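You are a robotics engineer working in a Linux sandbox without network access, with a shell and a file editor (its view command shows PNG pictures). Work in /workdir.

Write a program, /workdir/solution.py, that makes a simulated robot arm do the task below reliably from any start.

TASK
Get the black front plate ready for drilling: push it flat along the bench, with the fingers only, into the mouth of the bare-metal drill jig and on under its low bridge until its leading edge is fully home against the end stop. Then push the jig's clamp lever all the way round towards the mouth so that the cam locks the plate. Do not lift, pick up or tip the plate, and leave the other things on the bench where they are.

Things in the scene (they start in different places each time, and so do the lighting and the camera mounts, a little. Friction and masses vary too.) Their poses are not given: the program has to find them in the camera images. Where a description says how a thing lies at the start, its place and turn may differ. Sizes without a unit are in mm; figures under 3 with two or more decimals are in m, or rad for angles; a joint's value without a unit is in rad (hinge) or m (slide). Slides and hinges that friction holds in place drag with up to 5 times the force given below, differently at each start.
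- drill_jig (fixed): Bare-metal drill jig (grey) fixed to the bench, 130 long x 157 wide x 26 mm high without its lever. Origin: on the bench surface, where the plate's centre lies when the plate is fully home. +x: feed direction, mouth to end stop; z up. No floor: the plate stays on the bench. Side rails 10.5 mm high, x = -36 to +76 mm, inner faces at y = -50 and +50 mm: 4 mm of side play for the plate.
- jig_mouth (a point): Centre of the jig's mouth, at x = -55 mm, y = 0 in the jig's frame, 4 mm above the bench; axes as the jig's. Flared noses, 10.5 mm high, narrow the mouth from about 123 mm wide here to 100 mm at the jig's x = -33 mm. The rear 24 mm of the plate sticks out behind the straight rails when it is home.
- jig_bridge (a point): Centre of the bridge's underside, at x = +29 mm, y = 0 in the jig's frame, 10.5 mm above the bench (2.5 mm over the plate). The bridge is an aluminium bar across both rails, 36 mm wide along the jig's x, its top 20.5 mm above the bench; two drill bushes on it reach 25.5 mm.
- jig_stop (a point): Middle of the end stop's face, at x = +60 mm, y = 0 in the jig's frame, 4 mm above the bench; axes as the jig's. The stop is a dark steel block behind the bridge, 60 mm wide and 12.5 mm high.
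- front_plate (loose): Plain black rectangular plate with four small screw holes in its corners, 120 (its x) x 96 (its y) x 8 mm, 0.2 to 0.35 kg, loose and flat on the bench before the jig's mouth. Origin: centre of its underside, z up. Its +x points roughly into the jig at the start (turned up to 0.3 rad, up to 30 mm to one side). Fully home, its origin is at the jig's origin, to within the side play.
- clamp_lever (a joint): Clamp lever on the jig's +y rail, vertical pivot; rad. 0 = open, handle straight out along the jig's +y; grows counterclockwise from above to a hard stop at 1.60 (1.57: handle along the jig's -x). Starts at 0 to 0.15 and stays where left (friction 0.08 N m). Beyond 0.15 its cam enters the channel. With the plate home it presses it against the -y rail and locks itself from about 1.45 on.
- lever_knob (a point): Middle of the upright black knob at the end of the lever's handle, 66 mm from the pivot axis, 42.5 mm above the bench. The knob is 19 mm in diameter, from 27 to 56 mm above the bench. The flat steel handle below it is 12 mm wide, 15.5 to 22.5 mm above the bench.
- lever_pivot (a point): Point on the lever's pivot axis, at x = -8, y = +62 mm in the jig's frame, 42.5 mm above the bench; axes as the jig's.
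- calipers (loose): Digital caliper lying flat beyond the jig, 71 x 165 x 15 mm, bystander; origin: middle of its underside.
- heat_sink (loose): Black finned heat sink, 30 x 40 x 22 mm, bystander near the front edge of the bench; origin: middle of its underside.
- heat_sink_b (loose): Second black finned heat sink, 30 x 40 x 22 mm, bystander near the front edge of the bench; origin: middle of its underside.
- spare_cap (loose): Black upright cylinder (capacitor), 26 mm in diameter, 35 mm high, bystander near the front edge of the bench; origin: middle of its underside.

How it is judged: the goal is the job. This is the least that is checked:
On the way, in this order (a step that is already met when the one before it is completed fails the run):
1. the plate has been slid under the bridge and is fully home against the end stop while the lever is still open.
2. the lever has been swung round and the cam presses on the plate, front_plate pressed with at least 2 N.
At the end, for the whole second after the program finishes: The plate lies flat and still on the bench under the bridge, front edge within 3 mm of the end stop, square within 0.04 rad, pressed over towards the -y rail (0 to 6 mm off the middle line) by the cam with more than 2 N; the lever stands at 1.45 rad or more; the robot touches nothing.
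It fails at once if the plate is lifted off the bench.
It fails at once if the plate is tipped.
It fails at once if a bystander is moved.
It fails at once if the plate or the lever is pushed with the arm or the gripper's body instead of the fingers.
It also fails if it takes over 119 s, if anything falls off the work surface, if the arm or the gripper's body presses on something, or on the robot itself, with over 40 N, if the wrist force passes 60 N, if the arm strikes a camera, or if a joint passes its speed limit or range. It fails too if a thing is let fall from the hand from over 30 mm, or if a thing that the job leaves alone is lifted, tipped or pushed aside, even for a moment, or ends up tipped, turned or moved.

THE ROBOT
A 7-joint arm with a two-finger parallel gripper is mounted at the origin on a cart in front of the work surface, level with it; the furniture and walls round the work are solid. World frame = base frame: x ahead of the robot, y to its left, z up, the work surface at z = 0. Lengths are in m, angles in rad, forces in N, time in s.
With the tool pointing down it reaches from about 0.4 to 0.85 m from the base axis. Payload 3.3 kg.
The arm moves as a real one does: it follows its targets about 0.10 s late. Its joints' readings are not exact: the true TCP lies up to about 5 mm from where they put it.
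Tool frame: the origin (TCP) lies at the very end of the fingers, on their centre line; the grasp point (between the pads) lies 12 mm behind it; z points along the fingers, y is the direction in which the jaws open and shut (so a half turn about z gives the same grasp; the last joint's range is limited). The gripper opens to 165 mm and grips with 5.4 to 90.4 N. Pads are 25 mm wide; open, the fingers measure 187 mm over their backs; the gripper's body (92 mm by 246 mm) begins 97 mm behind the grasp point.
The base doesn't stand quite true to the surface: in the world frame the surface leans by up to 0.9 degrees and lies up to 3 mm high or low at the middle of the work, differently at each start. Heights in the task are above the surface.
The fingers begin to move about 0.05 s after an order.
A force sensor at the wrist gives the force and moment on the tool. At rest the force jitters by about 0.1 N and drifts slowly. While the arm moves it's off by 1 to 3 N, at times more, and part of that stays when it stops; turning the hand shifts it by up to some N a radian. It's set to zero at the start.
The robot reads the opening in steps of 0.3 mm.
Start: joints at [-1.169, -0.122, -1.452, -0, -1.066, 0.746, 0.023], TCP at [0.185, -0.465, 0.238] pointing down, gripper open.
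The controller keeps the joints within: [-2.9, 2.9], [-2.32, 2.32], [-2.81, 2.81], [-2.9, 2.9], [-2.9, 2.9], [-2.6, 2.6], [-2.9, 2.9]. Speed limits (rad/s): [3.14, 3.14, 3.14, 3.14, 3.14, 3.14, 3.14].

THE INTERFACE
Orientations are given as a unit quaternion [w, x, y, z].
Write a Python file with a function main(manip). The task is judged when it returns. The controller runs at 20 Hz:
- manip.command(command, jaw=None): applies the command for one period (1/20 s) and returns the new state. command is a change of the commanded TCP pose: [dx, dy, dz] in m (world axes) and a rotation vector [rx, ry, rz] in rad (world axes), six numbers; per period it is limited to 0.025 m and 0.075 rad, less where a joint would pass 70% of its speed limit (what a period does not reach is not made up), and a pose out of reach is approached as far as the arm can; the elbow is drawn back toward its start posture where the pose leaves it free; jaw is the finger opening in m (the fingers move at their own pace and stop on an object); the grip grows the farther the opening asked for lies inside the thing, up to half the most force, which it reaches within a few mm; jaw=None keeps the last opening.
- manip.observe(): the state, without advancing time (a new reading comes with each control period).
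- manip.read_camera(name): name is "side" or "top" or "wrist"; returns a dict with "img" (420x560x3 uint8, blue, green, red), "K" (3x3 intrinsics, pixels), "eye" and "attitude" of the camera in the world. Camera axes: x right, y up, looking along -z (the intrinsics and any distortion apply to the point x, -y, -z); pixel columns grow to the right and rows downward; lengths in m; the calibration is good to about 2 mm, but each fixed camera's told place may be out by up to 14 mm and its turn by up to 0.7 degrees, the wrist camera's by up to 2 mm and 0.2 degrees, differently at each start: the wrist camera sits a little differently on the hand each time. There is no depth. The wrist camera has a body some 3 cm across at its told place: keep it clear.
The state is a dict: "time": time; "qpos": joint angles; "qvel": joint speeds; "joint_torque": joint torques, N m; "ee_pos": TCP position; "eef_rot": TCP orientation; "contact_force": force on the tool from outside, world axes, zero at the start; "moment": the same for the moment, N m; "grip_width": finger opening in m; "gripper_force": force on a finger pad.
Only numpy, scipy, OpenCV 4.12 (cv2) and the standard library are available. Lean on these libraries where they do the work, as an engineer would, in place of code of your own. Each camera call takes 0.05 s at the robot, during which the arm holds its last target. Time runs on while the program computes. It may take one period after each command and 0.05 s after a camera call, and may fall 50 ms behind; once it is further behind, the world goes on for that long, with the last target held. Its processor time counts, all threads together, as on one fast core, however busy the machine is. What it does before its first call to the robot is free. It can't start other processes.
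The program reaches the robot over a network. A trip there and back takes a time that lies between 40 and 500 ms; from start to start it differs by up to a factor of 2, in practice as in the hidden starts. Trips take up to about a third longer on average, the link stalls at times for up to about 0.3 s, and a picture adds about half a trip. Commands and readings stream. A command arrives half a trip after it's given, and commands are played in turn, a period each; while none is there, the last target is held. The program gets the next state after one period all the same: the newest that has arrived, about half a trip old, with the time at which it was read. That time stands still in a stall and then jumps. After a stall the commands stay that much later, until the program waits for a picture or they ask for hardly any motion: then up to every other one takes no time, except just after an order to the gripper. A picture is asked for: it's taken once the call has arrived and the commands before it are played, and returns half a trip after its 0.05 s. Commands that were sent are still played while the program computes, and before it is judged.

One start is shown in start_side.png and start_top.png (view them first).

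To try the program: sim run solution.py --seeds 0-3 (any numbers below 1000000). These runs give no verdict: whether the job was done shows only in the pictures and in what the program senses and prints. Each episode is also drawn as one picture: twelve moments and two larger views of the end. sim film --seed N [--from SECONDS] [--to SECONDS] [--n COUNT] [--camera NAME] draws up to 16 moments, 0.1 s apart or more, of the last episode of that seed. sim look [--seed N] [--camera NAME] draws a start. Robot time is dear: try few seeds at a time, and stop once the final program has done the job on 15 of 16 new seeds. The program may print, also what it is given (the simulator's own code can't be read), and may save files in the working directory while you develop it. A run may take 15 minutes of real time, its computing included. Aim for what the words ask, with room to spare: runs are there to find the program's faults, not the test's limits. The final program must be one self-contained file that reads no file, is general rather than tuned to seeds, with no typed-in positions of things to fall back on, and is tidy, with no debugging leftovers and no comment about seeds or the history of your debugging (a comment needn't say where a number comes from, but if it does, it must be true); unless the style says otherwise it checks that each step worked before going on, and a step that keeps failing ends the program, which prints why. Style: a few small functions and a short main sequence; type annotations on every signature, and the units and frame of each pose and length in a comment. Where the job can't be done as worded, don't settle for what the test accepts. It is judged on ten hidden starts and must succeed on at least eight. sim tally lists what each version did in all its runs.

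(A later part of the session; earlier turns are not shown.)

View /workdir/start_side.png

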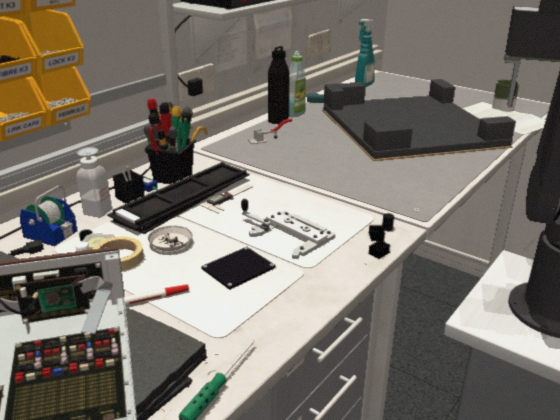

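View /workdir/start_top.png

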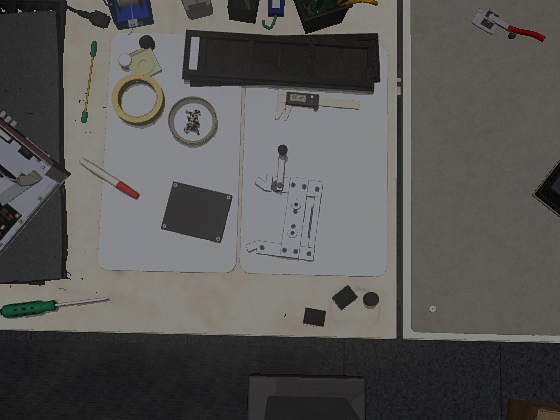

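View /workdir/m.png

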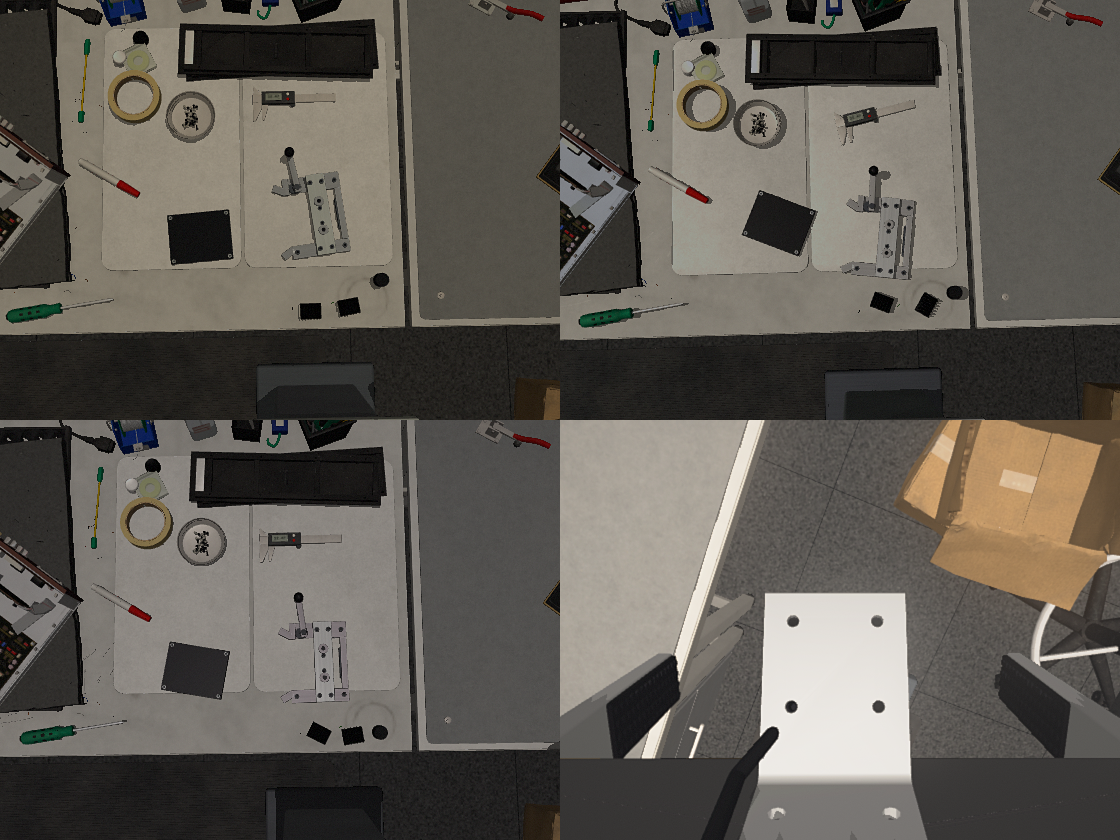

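```bash
cd /workdir; mkdir -p d; cat > p0.py <<'E'
import numpy as np, pickle, cv2
from scipy.spatial.transform import Rotation as R
np.set_printoptions(precision=4,suppress=True)
def main(manip):
    s=manip.observe(); print(s)
    out={}
    for n in ("top","side","wrist"):
        c=manip.read_camera(n); out[n]=c
        print(n,{k:v for k,v in c.items() if k!='img'})
        print(R.from_quat(c['attitude'],scalar_first=True).as_matrix())
    print(R.from_quat(s['eef_rot'],scalar_first=True).as_matrix())
    for i in range(30):
        s=manip.command([0,0,0.002,0,0,0],jaw=0.0); print(s['time'],s['ee_pos'],s['grip_width'])
    out['w2']=manip.read_camera('wrist')
    cv2.imwrite('d/w2.png',out['w2']['img'])
    pickle.dump(out,open('d/p0.pkl','wb'))
E
sim run p0.py --seeds 1
```

```text
seed 1: ran (3.93 s)
  peaks (forces smoothed over 0.04 s; joint_speed as a share of its limit): {'wrist_N': 0.79, 'joint_speed': 0.03}
  printed:
    {'time': 0.0, 'qpos': array([-1.1687, -0.1201, -1.4545,  0.0018, -1.0671,  0.7439,  0.0246]), 'qvel': array([-0.0013,  0.0009,  0.0012,  0.0016,  0.001 ,  0.0014,  0.0005]), 'joint_torque': array([  2.0293, -22.4246,  26.5526,  -1.0548,   2.4884,   0.0914,
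             0.0172]), 'ee_pos': array([ 0.1854, -0.4636,  0.2359]), 'eef_rot': array([-0.0011,  0.5617,  0.8273,  0.0017]), 'contact_force': array([0., 0., 0.]), 'moment': array([ 0.0044, -0.0101,  0.003 ]), 'gripper_force': 0.0, 'grip_width': 0.165077}
    top {'K': array([[698.1475,   0.    , 286.4809],
           [  0.    , 698.1475, 208.4626],
           [  0.    ,   0.    ,   1.    ]]), 'eye': array([0.4084, 0.1048, 1.354 ]), 'attitude': array([-0.6995, -0.0347,  0.0356,  0.7129])}
    [[-0.0189  0.9949 -0.0992]
     [-0.9998 -0.0188  0.0022]
     [ 0.0003  0.0992  0.9951]]
    side {'K': array([[599.6016,   0.    , 281.1804],
           [  0.    , 599.6016, 204.7202],
           [  0.    ,   0.    ,   1.    ]]), 'eye': array([-0.0978,  1.0504,  0.6975]), 'attitude': array([-0.2518, -0.144 ,  0.486 ,  0.8244])}
    [[-0.8318  0.2752 -0.4821]
     [-0.5551 -0.4008  0.7289]
     [ 0.0073  0.8739  0.4861]]
    wrist {'K': array([[424.3242,   0.    , 281.5971],
           [  0.    , 424.3242, 206.3956],
           [  0.    ,   0.    ,   1.    ]]), 'eye': array([ 0.2125, -0.5331,  0.4446]), 'attitude': array([-0.1874,  0.0213, -0.1142,  0.9754])}
    [[-0.9288  0.3608  0.0843]
     [-0.3705 -0.9037 -0.2148]
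     [-0.0013 -0.2307  0.973 ]]
    [[-0.369   0.9294  0.0001]
     [ 0.9294  0.369   0.0041]
     [ 0.0038  0.0016 -1.    ]]
    0.8 [ 0.1855 -0.4636  0.2359] 0.165077
    0.85 [ 0.1855 -0.4636  0.2359] 0.165077
    0.8917 [ 0.1855 -0.4636  0.2359] 0.165077
    0.9333 [ 0.1855 -0.4636  0.2359] 0.165077
    1.0 [ 0.1854 -0.4633  0.2362] 0.15949300000000002
    1.05 [ 0.1853 -0.4631  0.2377] 0.14902300000000002
    1.0917 [ 0.1853 -0.4632  0.2396] 0.138553
    1.15 [ 0.1853 -0.4636  0.2425] 0.123546
    1.2 [ 0.1852 -0.4639  0.2451] 0.11028400000000001
    1.25 [ 0.1852 -0.4642  0.2476] 0.09737100000000001
    1.2833 [ 0.1852 -0.4643  0.2491] 0.088297
    1.325 [ 0.1852 -0.4644  0.2508] 0.077478
    1.4 [ 0.1851 -0.4644  0.2541] 0.057585000000000004
    1.45 [ 0.185  -0.4644  0.2563] 0.044323
    1.4667 [ 0.185  -0.4644  0.257 ] 0.039786
    1.55 [ 0.1849 -0.4643  0.2604] 0.017799000000000002
    1.6083 [ 0.1849 -0.4644  0.2627] 0.005584
    1.65 [ 0.1849 -0.4644  0.2641] 0.0024430000000000003
    1.7 [ 0.1849 -0.4644  0.2657] 0.000698
    1.7417 [ 0.1849 -0.4644  0.2672] 0.000349
    1.8 [ 0.1849 -0.4644  0.2695] 0.000349
    1.85 [ 0.1849 -0.4645  0.2714] 0.000349
    1.9 [ 0.185  -0.4645  0.2734] 0.000349
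    1.95 [ 0.185  -0.4645  0.2754] 0.000349
    1.9917 [ 0.185  -0.4645  0.2771] 0.000349
    2.0417 [ 0.1849 -0.4645  0.2791] 0.000349
    2.1 [ 0.1849 -0.4645  0.2814] 0.000349
    2.15 [ 0.1849 -0.4645  0.2834] 0.000349
    2.2 [ 0.1849 -0.4646  0.2854] 0.000349
    2.25 [ 0.1849 -0.4645  0.2874] 0.000349
seed 1 drawn, picture: /workdir/pics/film_1_1.png
1 run
```

```bash
cd /workdir; cat > p1.py <<'E'
import numpy as np, pickle, cv2, time
from scipy.spatial.transform import Rotation as R
np.set_printoptions(precision=4,suppress=True,linewidth=200)
def rot(s): return R.from_quat(s['eef_rot'],scalar_first=True)
def down(yaw): return R.from_euler('z',yaw)*R.from_euler('x',np.pi)
def settle(m,jaw=None):
    m.read_camera('wrist')
    for i in range(8): s=m.command([0]*6,jaw)
    return s
def move(m,p,yaw,v=0.25,jaw=None):
    s=m.observe(); d=np.array(p)-s['ee_pos']; r=(down(yaw)*rot(s).inv()).as_rotvec()
    n=int(max(6,1.5*20*np.linalg.norm(d)/v,1.5*20*np.linalg.norm(r)/0.8))
    u=np.linspace(0,1,n+1); u=np.diff(3*u*u-2*u**3)
    for k in u: m.command(list(np.r_[d*k,r*k]),jaw)
    s=settle(m); print(round(s['time'],2),'err',s['ee_pos']-p,(down(yaw)*rot(s).inv()).as_rotvec(),'F',s['contact_force'],s['qpos'])
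    return s
def main(m):
    out=[]
    def snap(n):
        c=m.read_camera(n); c['state']=m.observe(); out.append(c)
    snap('top'); snap('side')
    Y=np.pi/2
    move(m,[0.5,-0.15,0.25],Y)
    for p in ([0.53,0.10,0.25],[0.53,0.12,0.12],[0.48,0.12,0.08],[0.58,0.12,0.08],[0.52,0.24,0.2],[0.5,0.33,0.12]):
        move(m,p,Y); snap('wrist')
    move(m,[0.46,0.16,0.05],Y,jaw=0.06); snap('wrist'); snap('side')
    pickle.dump(out,open('d/p1_%d.pkl'%(abs(out[0]['eye'][0]*1e6)),'wb'))
E
sim run p1.py --seeds 1; ls d; python3 -c "
import cv2,numpy as np,pickle,glob
o=pickle.load(open(glob.glob('d/p1_*')[0],'rb'))
I=[c['img'] for c in o[1:]]
cv2.imwrite('m.png',np.vstack([np.hstack(I[i:i+3]) for i in (0,3,6)]))"
```

View /workdir/m.png

```text
seed 1: ran (18.52 s)
  peaks (forces smoothed over 0.04 s; joint_speed as a share of its limit): {'wrist_N': 3.87, 'joint_speed': 0.25}
  printed:
    3.83 err [-0.0025 -0.0019  0.0026] [ 0.0028 -0.0058  0.002 ] F [-0.4928  0.5168 -0.5001] [-0.27   -0.066  -1.3765 -0.0044 -1.0489  0.7871  1.3017]
    6.01 err [ 0.0009  0.001  -0.    ] [ 0.0016  0.0015 -0.0035] F [-0.2757  0.1222 -0.0923] [ 0.2112 -0.023  -1.3431 -0.002  -1.0279  0.7925  1.778 ]
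    7.76 err [0.0012 0.0004 0.0003] [-0.001   0.003   0.0006] F [-0.1039 -0.2247  0.0709] [ 0.2439 -0.0016 -1.5684  0.0003 -0.9637  0.6078  1.8153]
    9.07 err [0.0003 0.0001 0.    ] [ 0.0001  0.0005 -0.0009] F [-0.3027  0.2693 -0.0552] [ 0.2686 -0.1037 -1.739  -0.0002 -0.9832  0.5226  1.8386]
    10.64 err [-0.0016 -0.0005  0.    ] [ 0.0013 -0.0038  0.    ] F [ 0.1029 -0.2093 -0.24  ] [ 0.2238  0.1374 -1.5069 -0.0004 -0.8963  0.605   1.7946]
    12.7 err [ 0.0002 -0.0008  0.    ] [0.     0.0007 0.0015] F [-0.2104  0.0662  0.3965] [ 0.4515  0.0532 -1.3653 -0.0003 -0.9786  0.744   2.0238]
    14.41 err [-0.0004  0.0001 -0.0002] [ 0.0006 -0.0011 -0.0007] F [-0.3971  0.2393 -0.0828] [ 0.6031  0.1367 -1.4319  0.0001 -0.9159  0.6584  2.1732]
    16.57 err [0.0001 0.0013 0.0001] [-0.0009  0.0012 -0.0023] F [ 0.1008 -0.0132 -0.1168] [ 0.3606 -0.1043 -1.798   0.0004 -0.9681  0.4784  1.9291]
seed 1 drawn, picture: /workdir/pics/film_2_1.png
1 run
p0.pkl
p1_408435.pkl
w2.png
```

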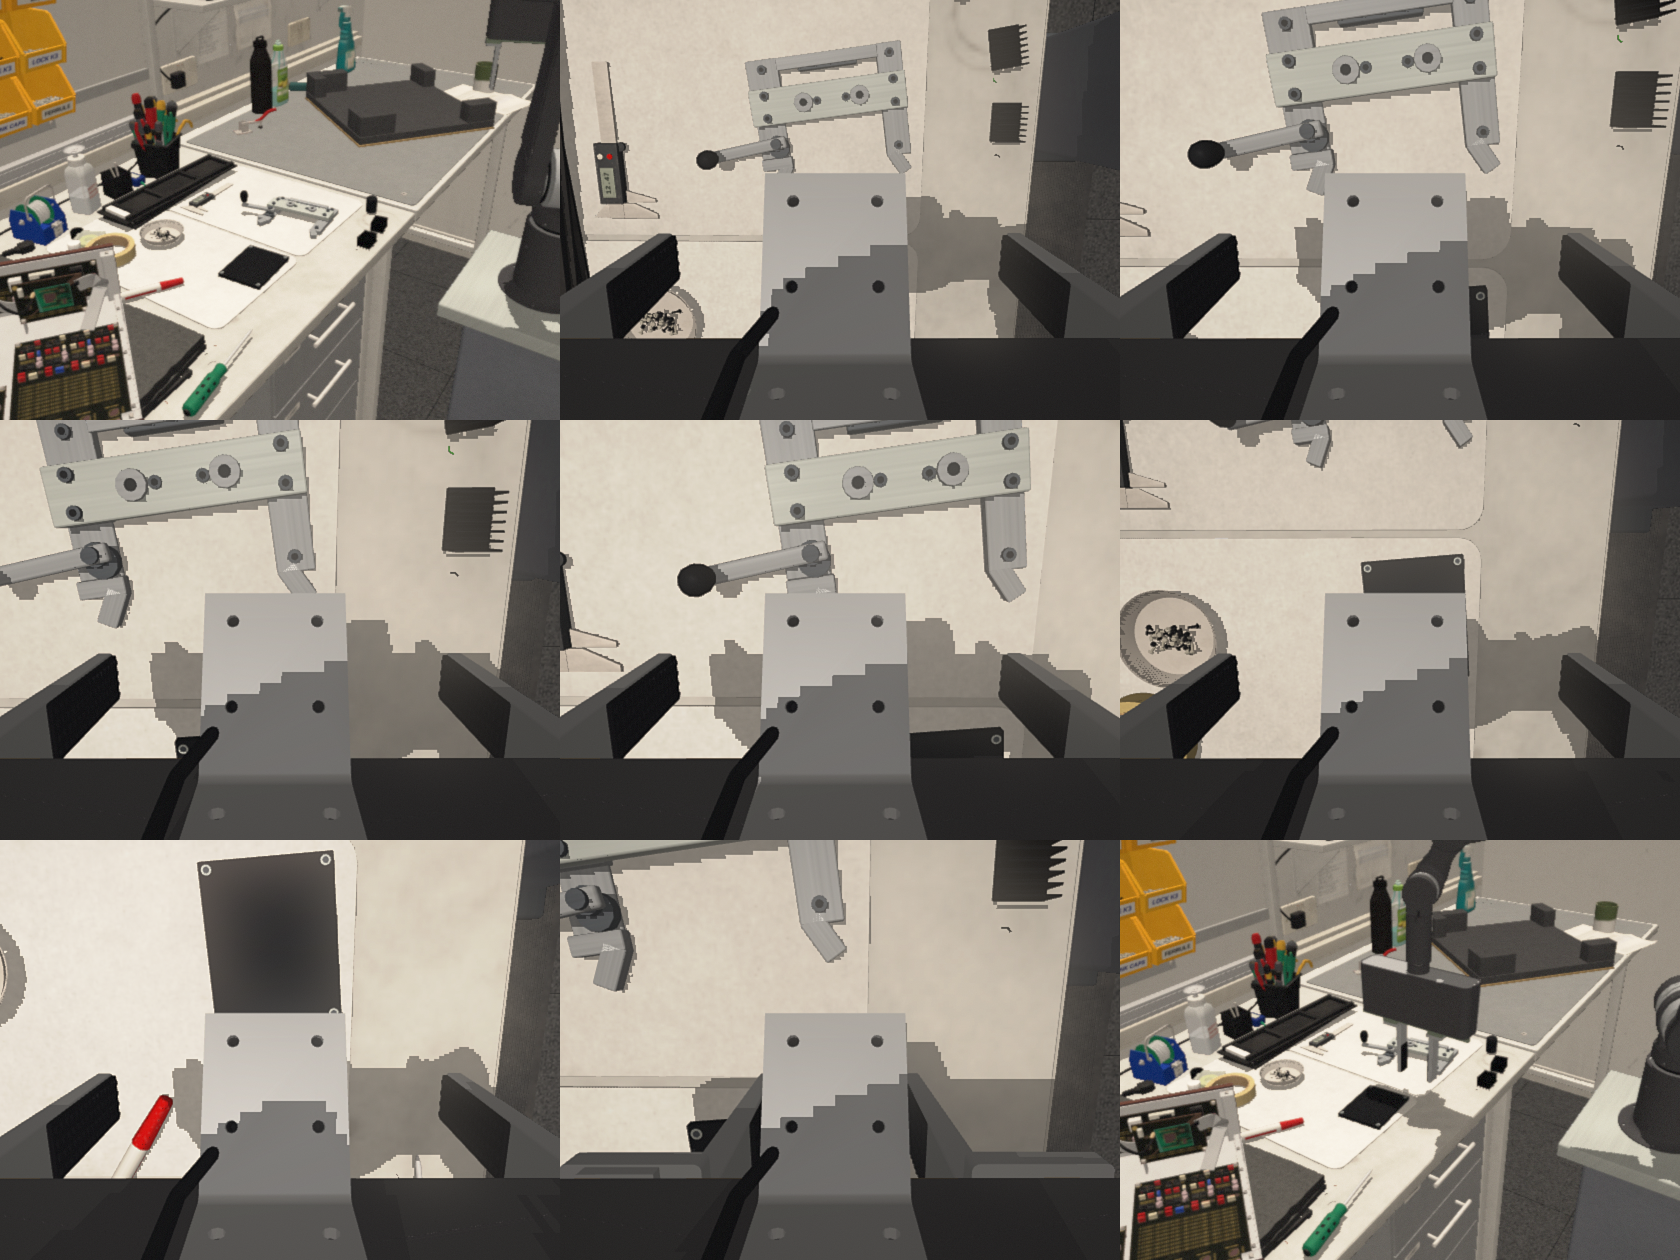

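```bash
cd /workdir; python3 -c "
import cv2,numpy as np,pickle,glob
o=pickle.load(open(glob.glob('d/p1_*')[0],'rb'))
a=cv2.resize(o[3]['img'][0:210,50:400],None,fx=4,fy=4,interpolation=cv2.INTER_CUBIC)
b=cv2.resize(o[2]['img'][20:190,100:380],None,fx=5,fy=5,interpolation=cv2.INTER_CUBIC)
cv2.imwrite('m.png',np.vstack([a,b]))
t=[cv2.imread(f)[130:300,140:400] for f in ['start_top.png','pics/look_1.png','pics/look_2.png','pics/look_3.png']]
t=[cv2.resize(x,None,fx=3,fy=3,interpolation=cv2.INTER_CUBIC) for x in t]
cv2.imwrite('m2.png',np.vstack([np.hstack(t[:2]),np.hstack(t[2:])]))
"
```

View /workdir/m.png

View /workdir/m2.png

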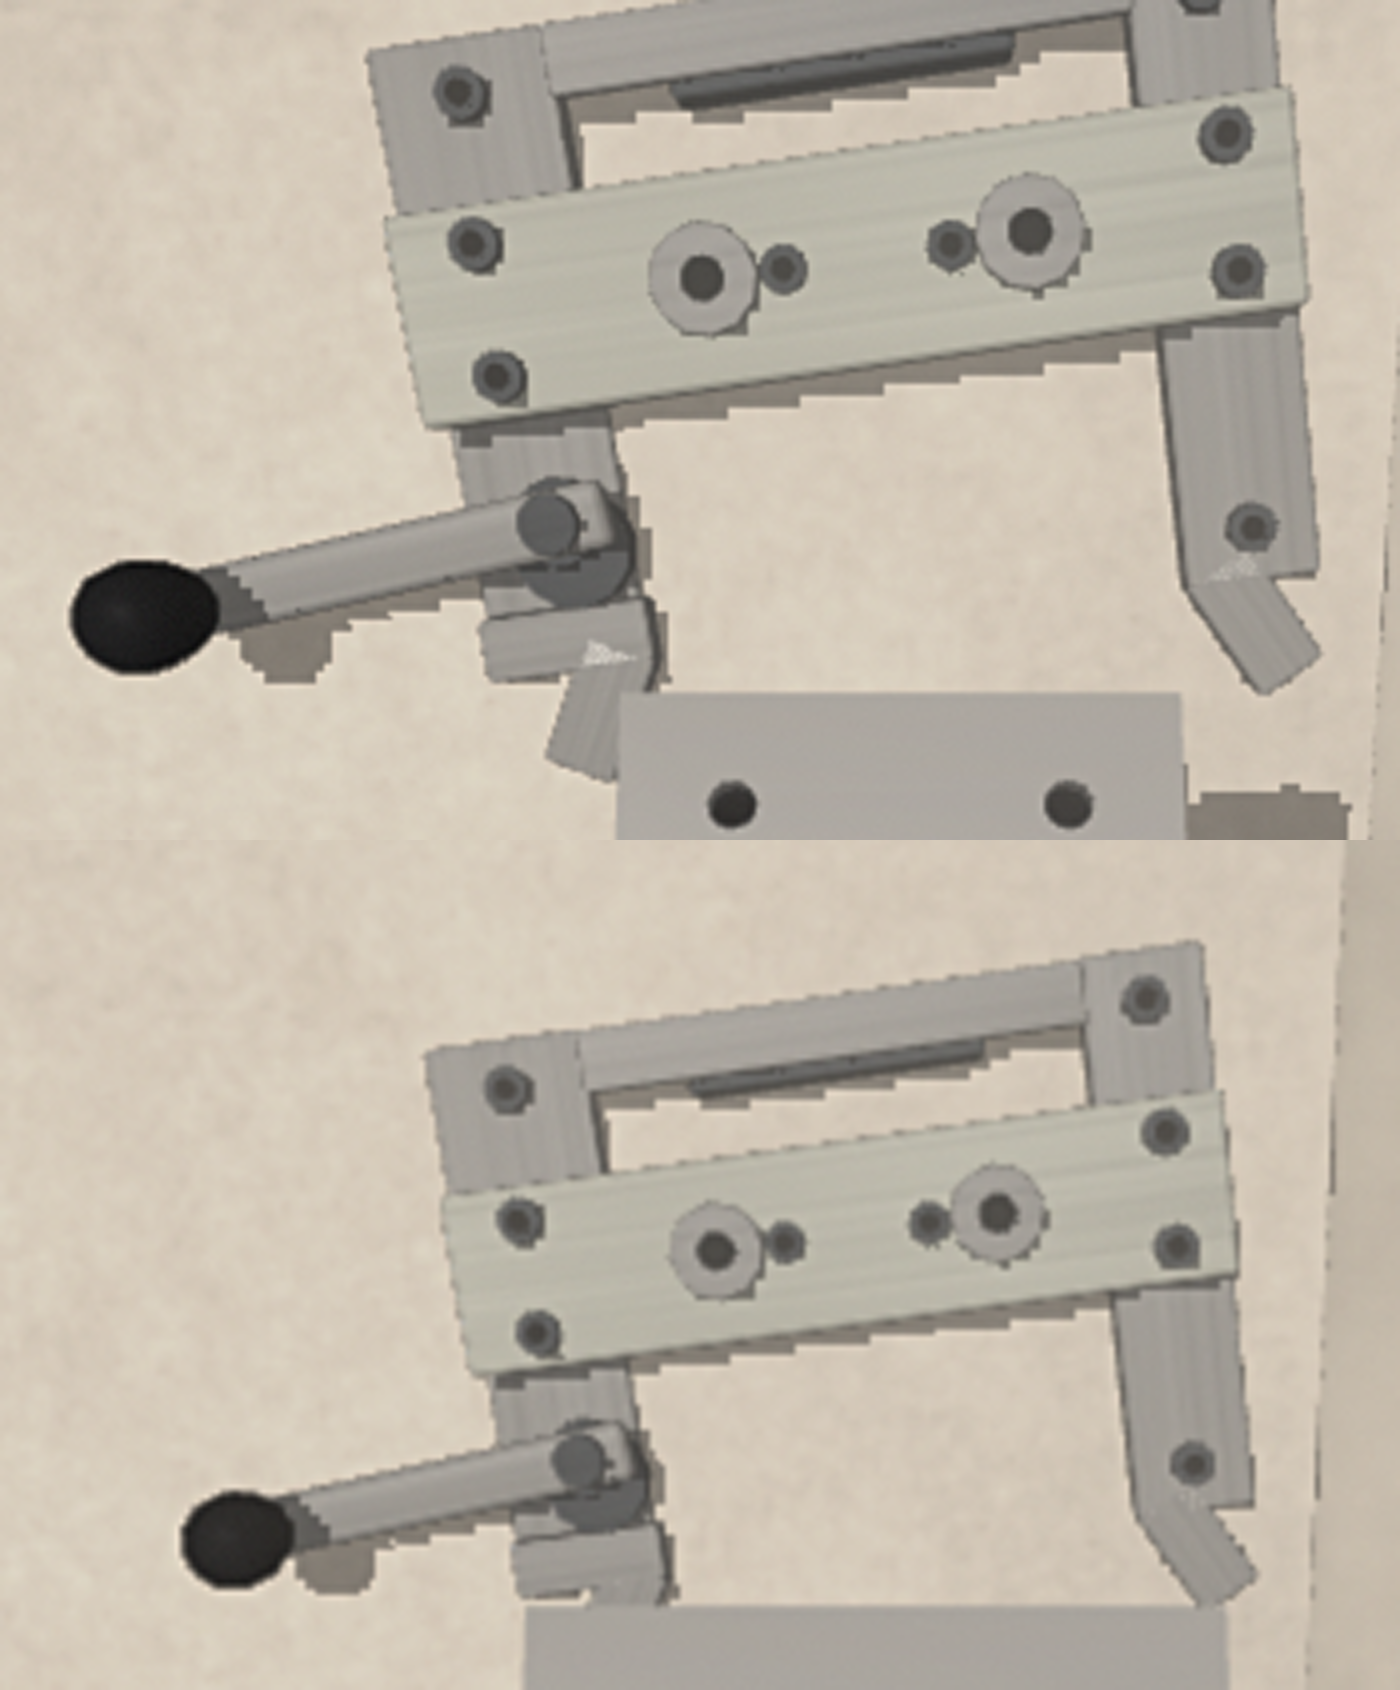

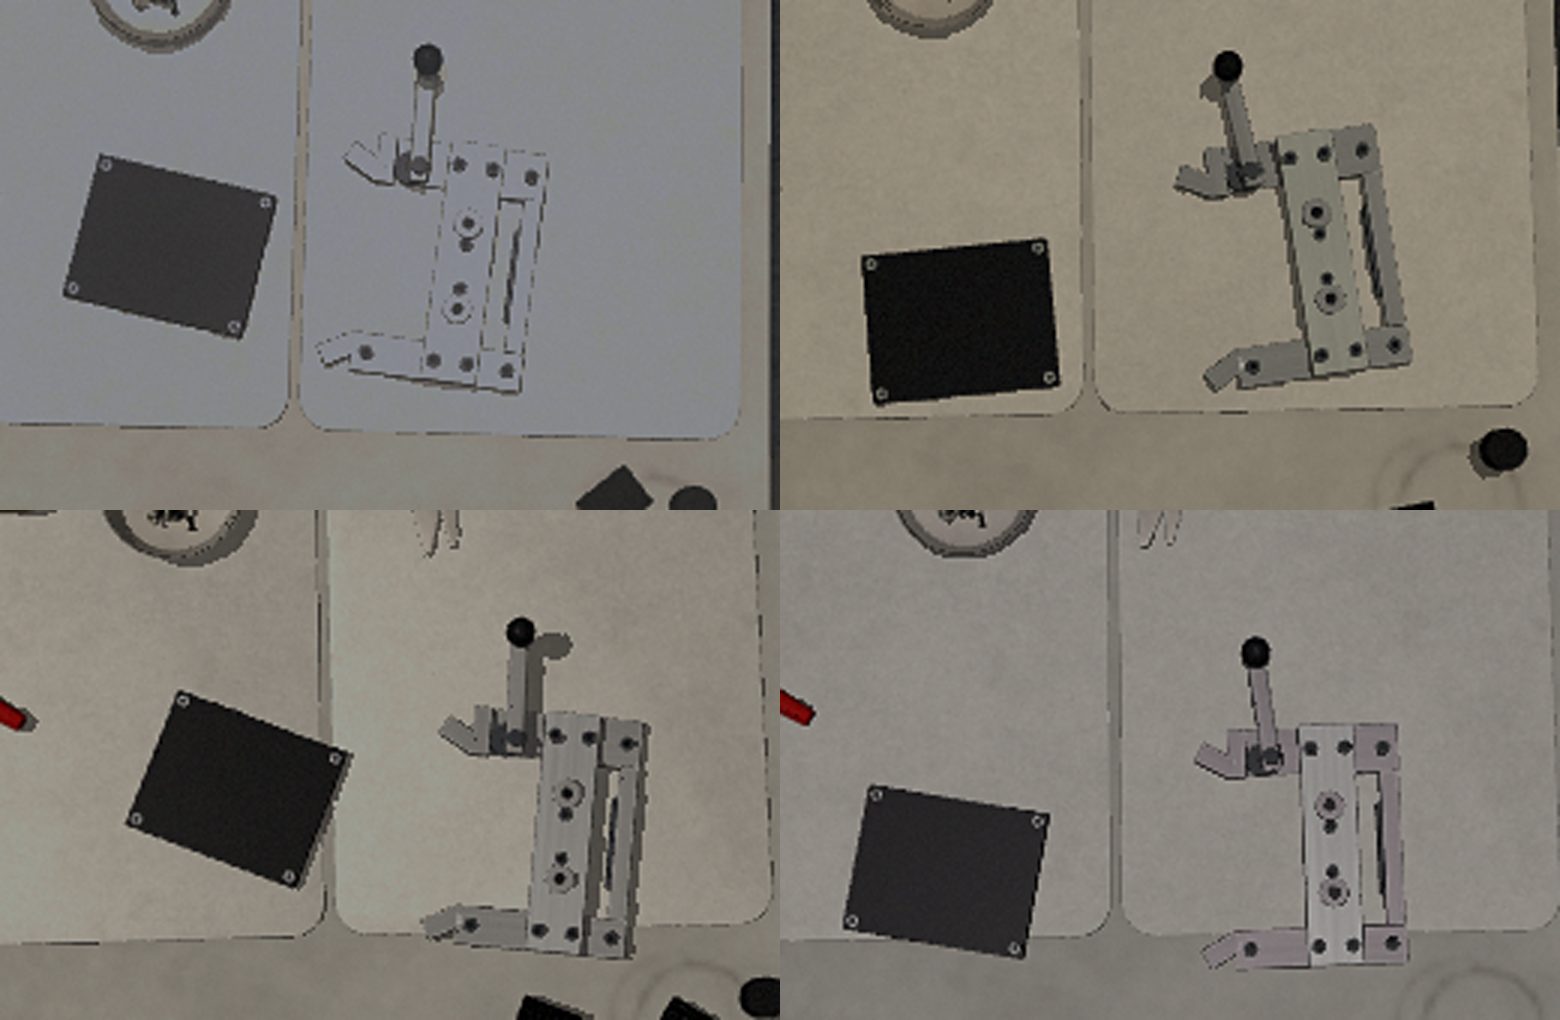

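```bash
cd /workdir; cat > tri.py <<'E'
import cv2,numpy as np,pickle,glob
from scipy.spatial.transform import Rotation as R
from scipy.optimize import least_squares
from scipy import ndimage as ni
np.set_printoptions(precision=2,suppress=True,linewidth=200)
o=pickle.load(open('d/p1_408435.pkl','rb'))
def Rm(c): return R.from_quat(c['attitude'],scalar_first=True).as_matrix()@np.diag([1,-1,-1])
def proj(c,P):
    q=(np.atleast_2d(P)-c['eye'])@Rm(c)@c['K'].T; return q[:,:2]/q[:,2:]
def back(c,uv,z):
    d=np.c_[uv,np.ones(len(uv))]@np.linalg.inv(c['K']).T@Rm(c).T; return c['eye']+d*((z-c['eye'][2])/d[:,2])[:,None]
def refine(c,uv):
    g=cv2.cvtColor(c['img'],cv2.COLOR_BGR2GRAY).astype(np.float32)
    s=2.0*.33/(c['eye'][2]-.02)
    L=-(cv2.GaussianBlur(g,(0,0),s)-cv2.GaussianBlur(g,(0,0),s*1.6))
    u,v=np.round(uv).astype(int)
    if v<6 or v>168 and 200<u<350: return None
    p=cv2.resize(L[v-4:v+5,u-4:u+5],None,fx=11,fy=11,interpolation=cv2.INTER_CUBIC)
    j,i=np.unravel_index(p.argmax(),p.shape); return np.array([u-4+(i-5)/11,v-4+(j-5)/11])
z=np.array([[507,1089],[1145,999],[519,1221],[536,1333],[1165,1132],[1177,1246],[716,1250],[998,1213],[786,1242],[930,1222],[1193,1464],[578,1460]],float)
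uv=(z-[0,840]+.5)/5-.5+[100,20]
P0=back(o[2],uv,0.02); P=[]
for p in P0:
    for it in range(2):
        obs=[(c,refine(c,proj(c,p)[0])) for c in o[2:6]]; obs=[x for x in obs if x[1] is not None]
        r=least_squares(lambda p:np.concatenate([proj(c,p)[0]-u for c,u in obs]),p); p=r.x
    P.append(p); print(p*1e3,len(obs),r.fun)
P=np.array(P)
ey=(P[6]-P[7])+(P[2]+P[3]-P[4]-P[5]); ey[2]=0; ey/=np.linalg.norm(ey); ex=np.cross(ey,[0,0,1])
O=(P[6]+P[7])/2-0.029*ex-[0,0,.0255]
Q=(P-O)@np.c_[ex,ey,[0,0,1]]; print(O*1e3,np.arctan2(ex[1],ex[0])); print(Q*1e3)
# rectified views
ims=[]
for c in o[2:6]:
    g=np.mgrid[100:-100:-.25,150:-100:-.25]*1e-3
    W=O+g[0][...,None]*ex+g[1][...,None]*ey+[0,0,.0105]
    m=proj(c,W.reshape(-1,3)).reshape(*W.shape[:2],2).astype(np.float32)
    im=cv2.remap(c['img'],m,None,cv2.INTER_CUBIC)
    for y in(50,-50): cv2.line(im,((150-y)*4,0),((150-y)*4,800),(0,0,255))
    for x in(76,60,-36,-55): cv2.line(im,(0,(100-x)*4),(1000,(100-x)*4),(0,0,255))
    ims.append(im)
cv2.imwrite('m.png',np.vstack([np.hstack(ims[:2]),np.hstack(ims[2:])]))
E
python3 tri.py
```

View /workdir/m.png

```text
[612.84 -10.6   16.05] 4 [ 0.36 -0.08  0.23  0.31 -0.11 -0.69 -0.3   0.47]
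[484.74 -28.08  20.19] 1 [-0. -0.]
[609.89  15.35  25.53] 4 [ 0.01 -0.09  0.14 -0.11 -0.07 -0.53 -0.05  0.68]
[606.42  37.    26.45] 4 [ 0.12  0.21  0.17  0.23 -0.05 -1.13 -0.16  0.8 ]
[481.39  -1.95  31.27] 4 [-0.47 -0.02 -0.36  0.25  0.37 -0.29  0.21  0.08]
[478.42  19.45  30.78] 4 [-0.1  -0.   -0.29  0.4   0.2  -0.41  0.11  0.06]
[570.23  21.41  22.23] 4 [-1.04 -0.63  0.6   2.69 -0.02 -1.93  0.13 -0.03]
[514.4   12.99  26.1 ] 4 [ 0.24  0.07 -0.09  1.18  0.04  1.46 -0.1  -2.52]
[555.14  19.12  26.29] 4 [-0.11 -0.81 -0.01  0.32 -0.07 -0.45  0.15  0.65]
[528.05  14.85  25.36] 4 [ 0.3  -0.29 -0.17  0.08 -0.06 -0.89  0.03  1.  ]
[472.47  63.62  20.17] 4 [-0.11 -0.   -0.31 -0.08  0.2  -0.82  0.14  0.89]
[602.56  63.57   3.14] 4 [ 2.52 -0.8  -4.11  1.89  1.06 -0.63  0.98 -0.52]
[538.34  45.93  -1.33] -1.4331615019340065
[[ 66.22  66.05  17.39]
 [ 65.95 -63.24  21.53]
 [ 40.1   66.68  26.86]
 [ 18.19  66.22  27.78]
 [ 39.61 -62.98  32.6 ]
 [ 18.01 -62.99  32.11]
 [ 28.66  28.23  23.56]
 [ 29.34 -28.23  27.44]
 [ 28.86  12.97  27.62]
 [ 29.37 -14.46  26.69]
 [-26.56 -62.81  21.51]
 [ -8.66  66.04   4.47]]
```

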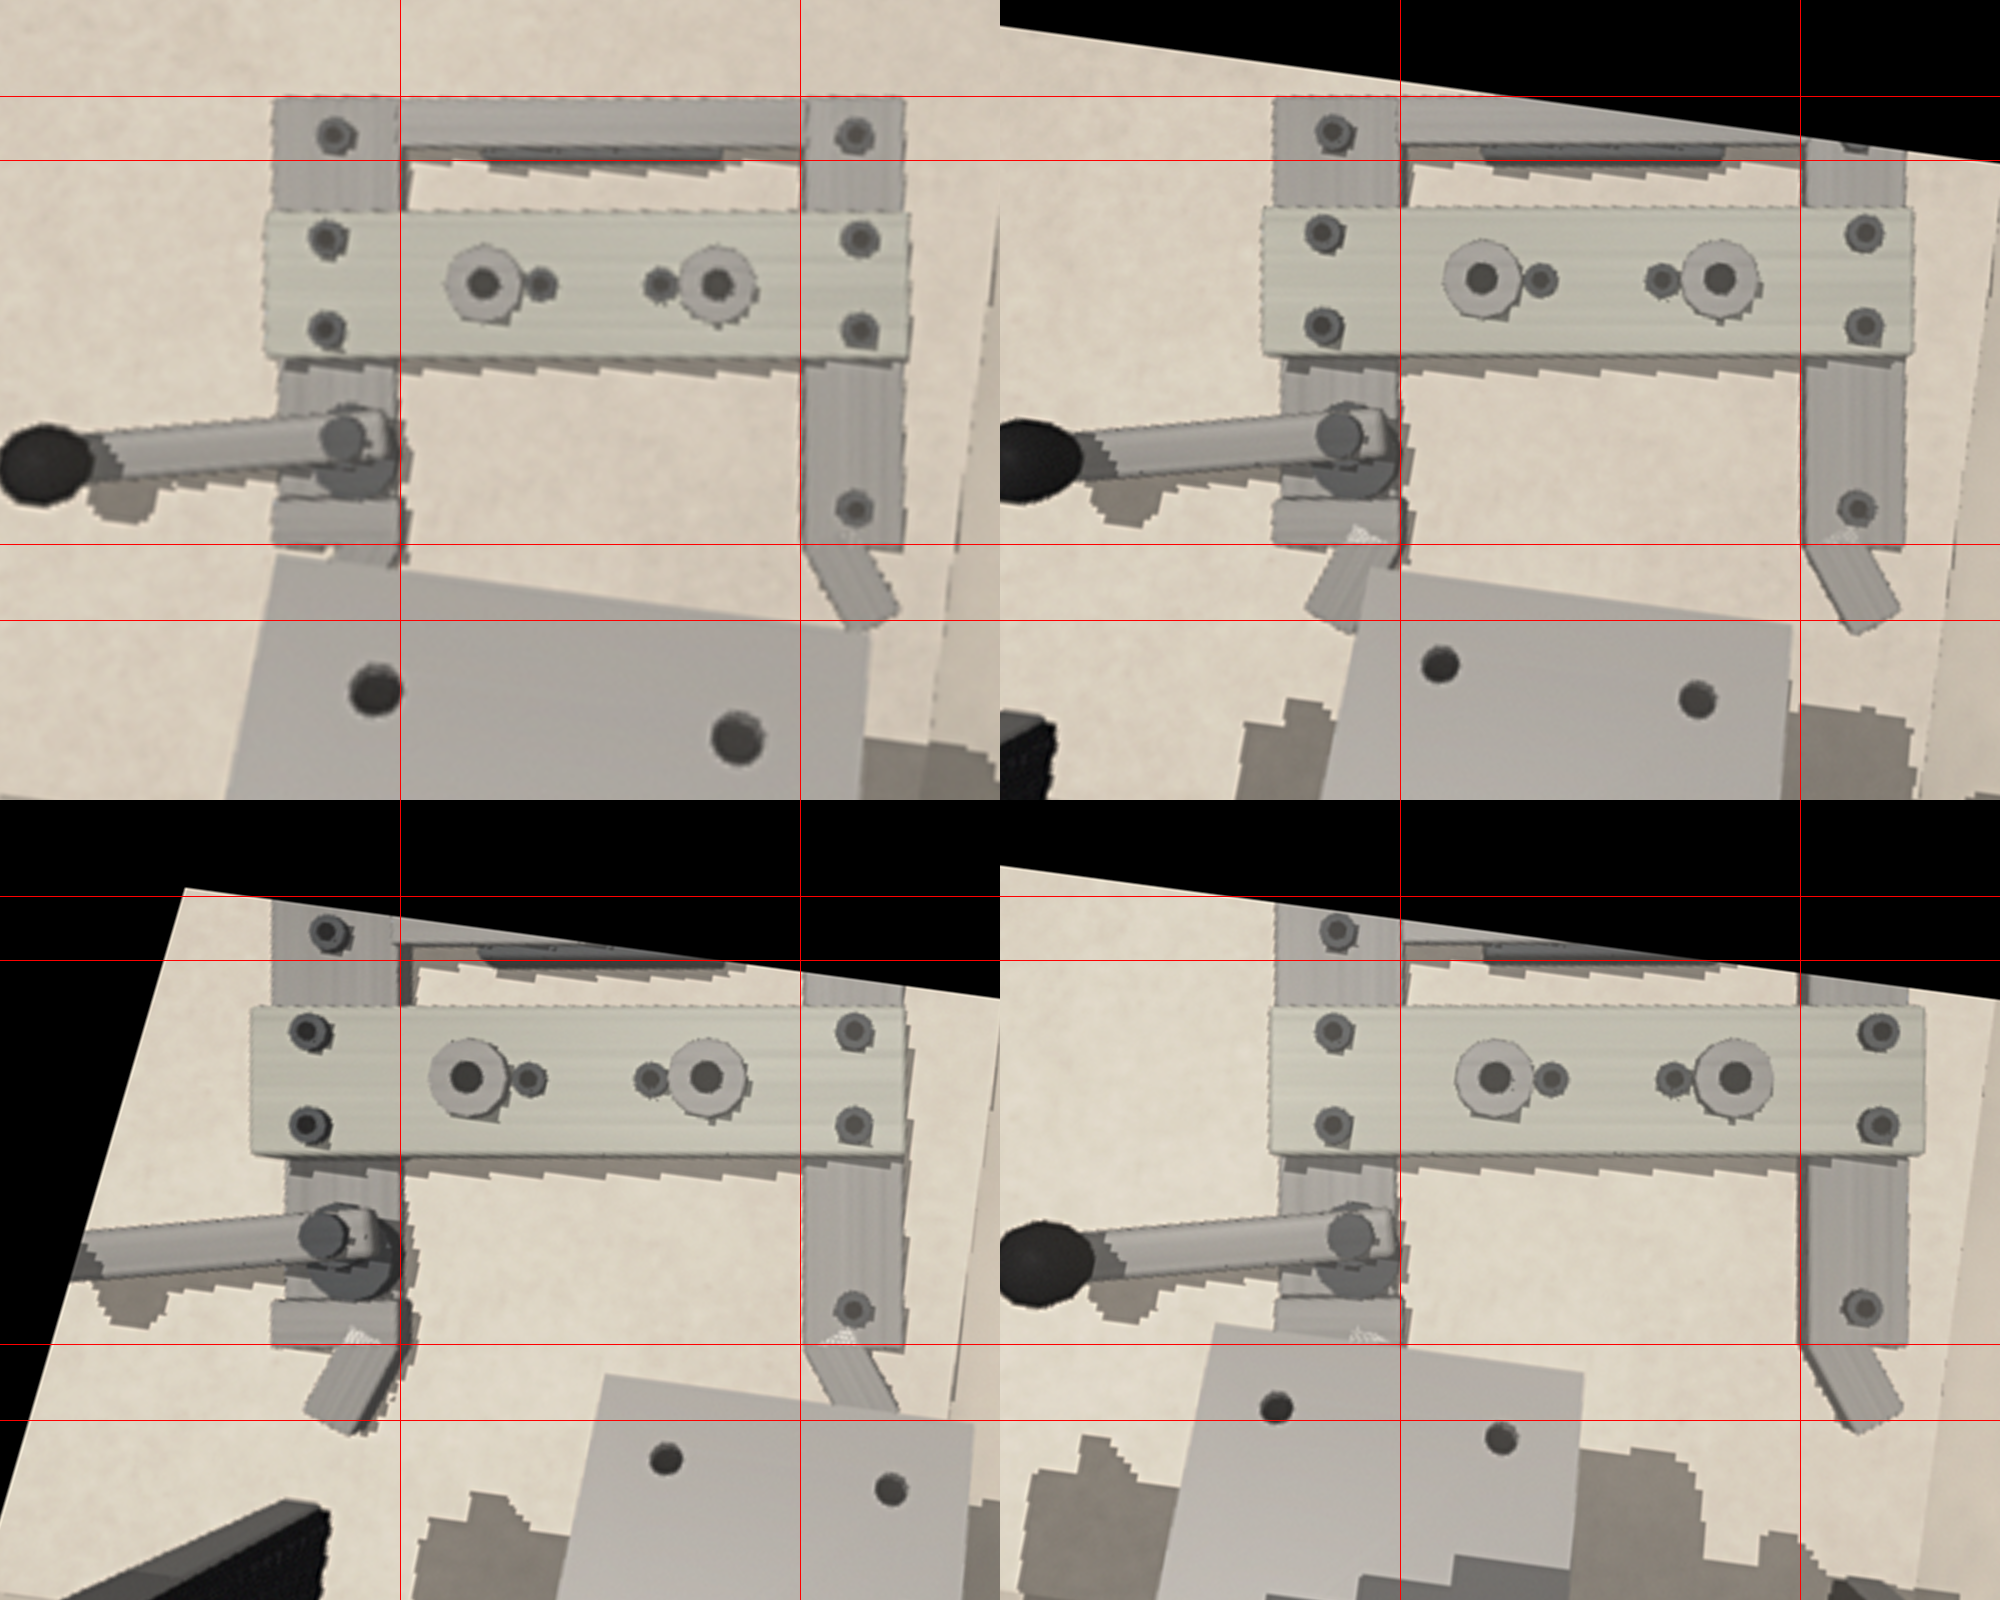

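```bash
cd /workdir; cat > p2.py <<'E'
import numpy as np, pickle, cv2, time
from scipy.spatial.transform import Rotation as R
np.set_printoptions(precision=2,suppress=True,linewidth=200)
def rot(s): return R.from_quat(s['eef_rot'],scalar_first=True)
def down(yaw): return R.from_euler('z',yaw)*R.from_euler('x',np.pi)
def main(m):
    s=m.observe(); T=[s['ee_pos'].copy(),rot(s)]
    def step(d,r=np.zeros(3),jaw=None):
        T[0]=T[0]+d; T[1]=R.from_rotvec(r)*T[1]
        return m.command(list(np.r_[d,r]),jaw)
    def show(s,t=''): print(t,round(s['time'],2),'cmd',T[0]*1e3,'e',(s['ee_pos']-T[0])*1e3,(rot(s)*T[1].inv()).as_rotvec()*1e3,'F',s['contact_force'])
    def move(p,yaw,v=.25,jaw=None,w=30):
        d=np.array(p)-T[0]; r=(down(yaw)*T[1].inv()).as_rotvec()
        n=int(max(6,1.5*20*np.linalg.norm(d)/v,1.5*20*np.linalg.norm(r)/1.0))
        u=np.linspace(0,1,n+1); u=np.diff(3*u*u-2*u**3)
        for k in u: step(d*k,r*k,jaw)
        for i in range(w):
            s=step(np.zeros(3))
            if i%6==5: show(s)
        c=m.read_camera('wrist'); s=m.observe()
        print(' cam',rot(s).inv().apply(c['eye']-s['ee_pos'])*1e3,(rot(s).inv()*R.from_quat(c['attitude'],scalar_first=True)).as_rotvec()*1e3)
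    Y=np.pi/2
    move([0.53,0.13,0.2],Y,jaw=.06)
    move([0.53,0.13,0.1],np.pi)
    move([0.53,0.13,0.012],Y,v=.15)
    f0=m.observe()['contact_force']
    for i in range(200):
        s=step(np.array([0,0,-.00015]))
        if i%4==0 or s['contact_force'][2]-f0[2]>.6: show(s,'dn')
        if s['contact_force'][2]-f0[2]>6: break
    for i in range(30):
        s=step(np.zeros(3))
        if i%3==0: show(s,'hold')
    move(T[0]+[0,0,.005],Y)
    for i in range(60):
        s=step(np.array([0,-.0004,0]))
        if i%6==0: show(s,'y')
    move(T[0]+[0,0,.1],Y,w=12)
E
sim run p2.py --seeds 1
```

```text
seed 1: ran (28.06 s)
  peaks (forces smoothed over 0.04 s; joint_speed as a share of its limit): {'wrist_N': 9.56, 'joint_speed': 0.32}
  printed:
     4.33 cmd [530. 130. 200.] e [-0.68 -1.21  2.53] [-3.9   1.92  0.71] F [-0.34  0.1  -0.13]
     4.6 cmd [530. 130. 200.] e [-0.64 -1.26  2.62] [-4.04  1.89  0.48] F [-0.22  0.03 -0.33]
     4.92 cmd [530. 130. 200.] e [-0.74 -1.14  2.67] [-4.08  2.06  0.73] F [-0.17  0.06 -0.26]
     5.22 cmd [530. 130. 200.] e [-0.77 -1.12  2.59] [-4.14  2.27  0.81] F [-0.34  0.03  0.14]
     5.52 cmd [530. 130. 200.] e [-0.62 -1.08  2.57] [-4.05  1.93  0.8 ] F [-0.21 -0.14  0.34]
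     cam [ -73.77   -0.12 -208.97] [ 2098.65 -2101.91  -242.03]
     8.47 cmd [530. 130. 100.] e [-0.33 -0.33  3.5 ] [-1.75 -4.38  2.87] F [ 0.34  1.01 -0.24]
     8.78 cmd [530. 130. 100.] e [-0.54 -0.82  2.75] [-1.68 -3.84  2.11] F [ 0.14  0.95 -0.17]
     9.07 cmd [530. 130. 100.] e [-0.54 -1.01  2.62] [-1.65 -3.75  1.09] F [0.   1.14 0.09]
     9.38 cmd [530. 130. 100.] e [-0.53 -1.02  2.59] [-1.63 -3.77  0.88] F [0.09 0.47 0.3 ]
     9.67 cmd [530. 130. 100.] e [-0.53 -1.01  2.58] [-1.62 -3.78  0.83] F [0.21 1.06 0.09]
     cam [ -73.78   -0.13 -209.  ] [ 2098.72 -2101.96  -242.07]
     12.62 cmd [530. 130.  12.] e [-0.61 -1.01  2.59] [-3.1   1.91 -0.4 ] F [0.01 0.26 0.48]
     12.92 cmd [530. 130.  12.] e [-0.51 -1.05  2.61] [-3.2   1.7  -0.85] F [-0.32  0.31  0.62]
     13.22 cmd [530. 130.  12.] e [-0.44 -1.04  2.62] [-3.59  1.45  0.31] F [-0.27  0.1   0.2 ]
     13.52 cmd [530. 130.  12.] e [-0.41 -0.92  2.64] [-3.64  1.33  0.79] F [-0.2   0.49  0.58]
     13.82 cmd [530. 130.  12.] e [-0.51 -0.94  2.53] [-3.71  1.49  0.87] F [-0.15  0.4   0.04]
     cam [ -73.78   -0.14 -208.99] [ 2098.71 -2101.96  -242.09]
    dn 14.18 cmd [530.   130.    11.85] e [-0.53 -0.94  2.66] [-3.71  1.5   0.88] F [0.22 0.16 0.44]
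    dn 14.38 cmd [530.   130.    11.25] e [-0.44 -0.93  3.28] [-3.67  1.32  0.89] F [-0.31  0.39  0.29]
    dn 14.58 cmd [530.   130.    10.65] e [-0.55 -0.95  3.57] [-3.73  1.54  0.9 ] F [-0.45  0.42 -0.  ]
    dn 14.78 cmd [530.   130.    10.05] e [-0.85 -1.05  3.47] [-3.96  2.37  0.89] F [-0.04  0.01  0.26]
    dn 14.98 cmd [530.   130.     9.45] e [-0.72 -0.99  3.42] [-3.87  2.05  0.92] F [-0.08  0.34  0.22]
    dn 15.18 cmd [530.   130.     8.85] e [-0.63 -0.97  3.4 ] [-3.8   1.83  0.91] F [-0.23 -0.14  0.01]
    dn 15.38 cmd [530.   130.     8.25] e [-0.59 -0.96  3.41] [-3.77  1.71  0.91] F [ 0.11 -0.22  0.13]
    dn 15.53 cmd [530.   130.     7.65] e [-0.58 -0.95  3.55] [-3.75  1.68  0.92] F [-0.13  0.03 -0.16]
    dn 15.78 cmd [530.   130.     7.05] e [-0.56 -0.95  3.45] [-3.75  1.64  0.91] F [-0.16  0.11 -0.3 ]
    dn 15.98 cmd [530.   130.     6.45] e [-0.57 -0.95  3.32] [-3.74  1.65  0.92] F [-0.48  0.06 -0.01]
    dn 16.18 cmd [530.   130.     5.85] e [-0.57 -0.95  3.34] [-3.74  1.65  0.93] F [-0.45  0.14  0.13]
    dn 16.38 cmd [530.   130.     5.25] e [-0.56 -0.95  3.36] [-3.75  1.63  0.93] F [-0.2  -0.12  0.1 ]
    dn 16.58 cmd [530.   130.     4.65] e [-0.55 -1.    3.36] [-3.85  1.6   0.97] F [-0.29 -0.02  0.03]
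    dn 16.78 cmd [530.   130.     4.05] e [-0.54 -1.    3.36] [-3.86  1.58  0.97] F [-0.54 -0.06  0.12]
    dn 16.98 cmd [530.   130.     3.45] e [-0.55 -1.    3.38] [-3.85  1.6   0.98] F [-0.31 -0.07  0.03]
    dn 17.19 cmd [530.   130.     2.85] e [-0.55 -1.    3.33] [-3.85  1.61  0.98] F [-0.3   0.47 -0.04]
    dn 17.38 cmd [530.   130.     2.25] e [-0.55 -1.    3.36] [-3.85  1.61  0.98] F [-0.14  0.43 -0.2 ]
    dn 17.58 cmd [530.   130.     1.65] e [-0.54 -1.    3.36] [-3.85  1.58  0.99] F [0.14 0.14 0.09]
    dn 17.78 cmd [530.   130.     1.05] e [-0.55 -1.    3.35] [-3.84  1.61  0.99] F [0.05 0.56 0.09]
    dn 17.99 cmd [530.   130.     0.45] e [-0.55 -0.99  3.34] [-3.84  1.6   0.99] F [-0.22  0.33 -0.02]
    dn 18.18 cmd [530.   130.    -0.15] e [-0.56 -0.99  3.37] [-3.83  1.62  1.  ] F [-0.2   0.1   0.45]
    dn 18.28 cmd [530.   130.    -0.45] e [-0.56 -1.    3.43] [-3.86  1.64  1.  ] F [-0.12 -0.14  1.79]
    dn 18.32 cmd [530.  130.   -0.6] e [-0.54 -0.99  3.58] [-3.85  1.63  1.09] F [-0.42 -0.1   1.94]
    dn 18.38 cmd [530.   130.    -0.75] e [-0.54 -1.    3.71] [-3.87  1.66  1.13] F [-0.64  0.21  2.72]
    dn 18.44 cmd [530.  130.   -0.9] e [-0.55 -1.    3.84] [-3.87  1.68  1.18] F [-0.71 -0.    4.24]
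    dn 18.48 cmd [530.   130.    -1.05] e [-0.54 -0.98  3.97] [-3.84  1.65  1.26] F [-0.89 -0.16  4.85]
    dn 18.52 cmd [530.  130.   -1.2] e [-0.55 -0.99  4.11] [-3.85  1.69  1.3 ] F [-1.   -0.02  5.89]
    dn 18.58 cmd [530.   130.    -1.35] e [-0.53 -0.98  4.25] [-3.85  1.66  1.44] F [-1.08 -0.19  6.87]
    hold 18.63 cmd [530.   130.    -1.35] e [-0.52 -0.99  4.24] [-3.85  1.64  1.45] F [-1.12  0.1   7.42]
    hold 18.79 cmd [530.   130.    -1.35] e [-0.53 -0.98  4.2 ] [-3.86  1.69  1.65] F [-1.72 -0.29  9.37]
    hold 18.92 cmd [530.   130.    -1.35] e [-0.52 -0.98  4.21] [-3.86  1.69  1.67] F [-1.78 -0.35  9.62]
    hold 19.08 cmd [530.   130.    -1.35] e [-0.53 -0.98  4.21] [-3.85  1.69  1.69] F [-1.74 -0.16  9.75]
    hold 19.23 cmd [530.   130.    -1.35] e [-0.53 -0.98  4.2 ] [-3.86  1.7   1.68] F [-1.64 -0.34  9.39]
    hold 19.38 cmd [530.   130.    -1.35] e [-0.53 -0.97  4.2 ] [-3.84  1.69  1.7 ] F [-1.79 -0.27  9.7 ]
    hold 19.53 cmd [530.   130.    -1.35] e [-0.53 -0.98  4.2 ] [-3.85  1.7   1.68] F [-1.48 -0.27  9.7 ]
    hold 19.68 cmd [530.   130.    -1.35] e [-0.52 -0.99  4.21] [-3.86  1.69  1.7 ] F [-1.84 -0.3   9.42]
    hold 19.83 cmd [530.   130.    -1.35] e [-0.53 -0.98  4.2 ] [-3.85  1.69  1.69] F [-1.72 -0.23  9.34]
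    hold 19.98 cmd [530.   130.    -1.35] e [-0.52 -0.97  4.21] [-3.84  1.67  1.69] F [-1.76 -0.36  9.55]
     20.67 cmd [530.   130.     3.65] e [-0.55 -1.   -0.67] [-3.8   1.42  0.93] F [ 0.25 -0.22  1.53]
     20.98 cmd [530.   130.     3.65] e [-2.   -1.39  1.36] [-4.84  5.3   0.92] F [-0.03  0.06  0.16]
     21.26 cmd [530.   130.     3.65] e [-1.29 -1.21  2.47] [-4.38  3.54  0.9 ] F [ 0.2  -0.05 -0.26]
     21.58 cmd [530.   130.     3.65] e [-1.2  -1.18  2.63] [-4.32  3.32  0.9 ] F [ 0.2  -0.01 -0.19]
     21.88 cmd [530.   130.     3.65] e [-1.2  -1.18  2.63] [-4.31  3.32  0.9 ] F [ 0.16  0.15 -0.11]
     cam [ -73.77   -0.13 -208.98] [ 2098.72 -2101.98  -242.12]
    y 22.23 cmd [530.   129.6    3.65] e [-1.2  -0.77  2.63] [-4.3   3.32  0.91] F [ 0.27 -0.21  0.09]
    y 22.52 cmd [530.   127.2    3.65] e [-1.12  1.38  2.84] [-4.24  3.09  1.41] F [-0.14 -0.17  0.16]
    y 22.82 cmd [530.   124.8    3.65] e [0.1  1.54 3.54] [-3.62  0.77  1.21] F [0.21 0.05 0.03]
    y 23.13 cmd [530.   122.4    3.65] e [0.1  1.24 3.28] [-3.57  0.62  0.86] F [-0.28  0.15 -0.09]
    y 23.43 cmd [530.   120.     3.65] e [-0.45  1.15  2.7 ] [-3.79  1.48  0.86] F [0.02 0.33 0.03]
    y 23.73 cmd [530.   117.6    3.65] e [-0.52  1.14  2.63] [-3.8   1.56  0.88] F [-0.29  0.18 -0.27]
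    y 24.03 cmd [530.   115.2    3.65] e [-0.55  1.09  2.61] [-3.79  1.6   0.88] F [ 0.26  0.23 -0.16]
    y 24.33 cmd [530.   112.8    3.65] e [-0.55  1.09  2.6 ] [-3.79  1.62  0.89] F [-0.12  0.04  0.09]
    y 24.63 cmd [530.   110.4    3.65] e [-0.56  1.09  2.6 ] [-3.77  1.64  0.87] F [ 0.08  0.32 -0.1 ]
    y 24.92 cmd [530.   108.     3.65] e [-0.54  1.23  2.61] [-3.77  1.6   0.87] F [-0.08  0.36  0.  ]
     26.07 cmd [530.   106.   103.65] e [ 0.23 -0.83  3.12] [-3.19 -1.09  0.9 ] F [ 0.33 -0.08  0.83]
     26.38 cmd [530.   106.   103.65] e [-1.38 -1.19  3.04] [-4.08  2.93  0.88] F [ 0.08  0.24 -0.46]
     cam [ -73.8    -0.24 -209.17] [ 2098.82 -2102.05  -242.24]
seed 1 drawn, picture: /workdir/pics/film_3_1.png
1 run
```

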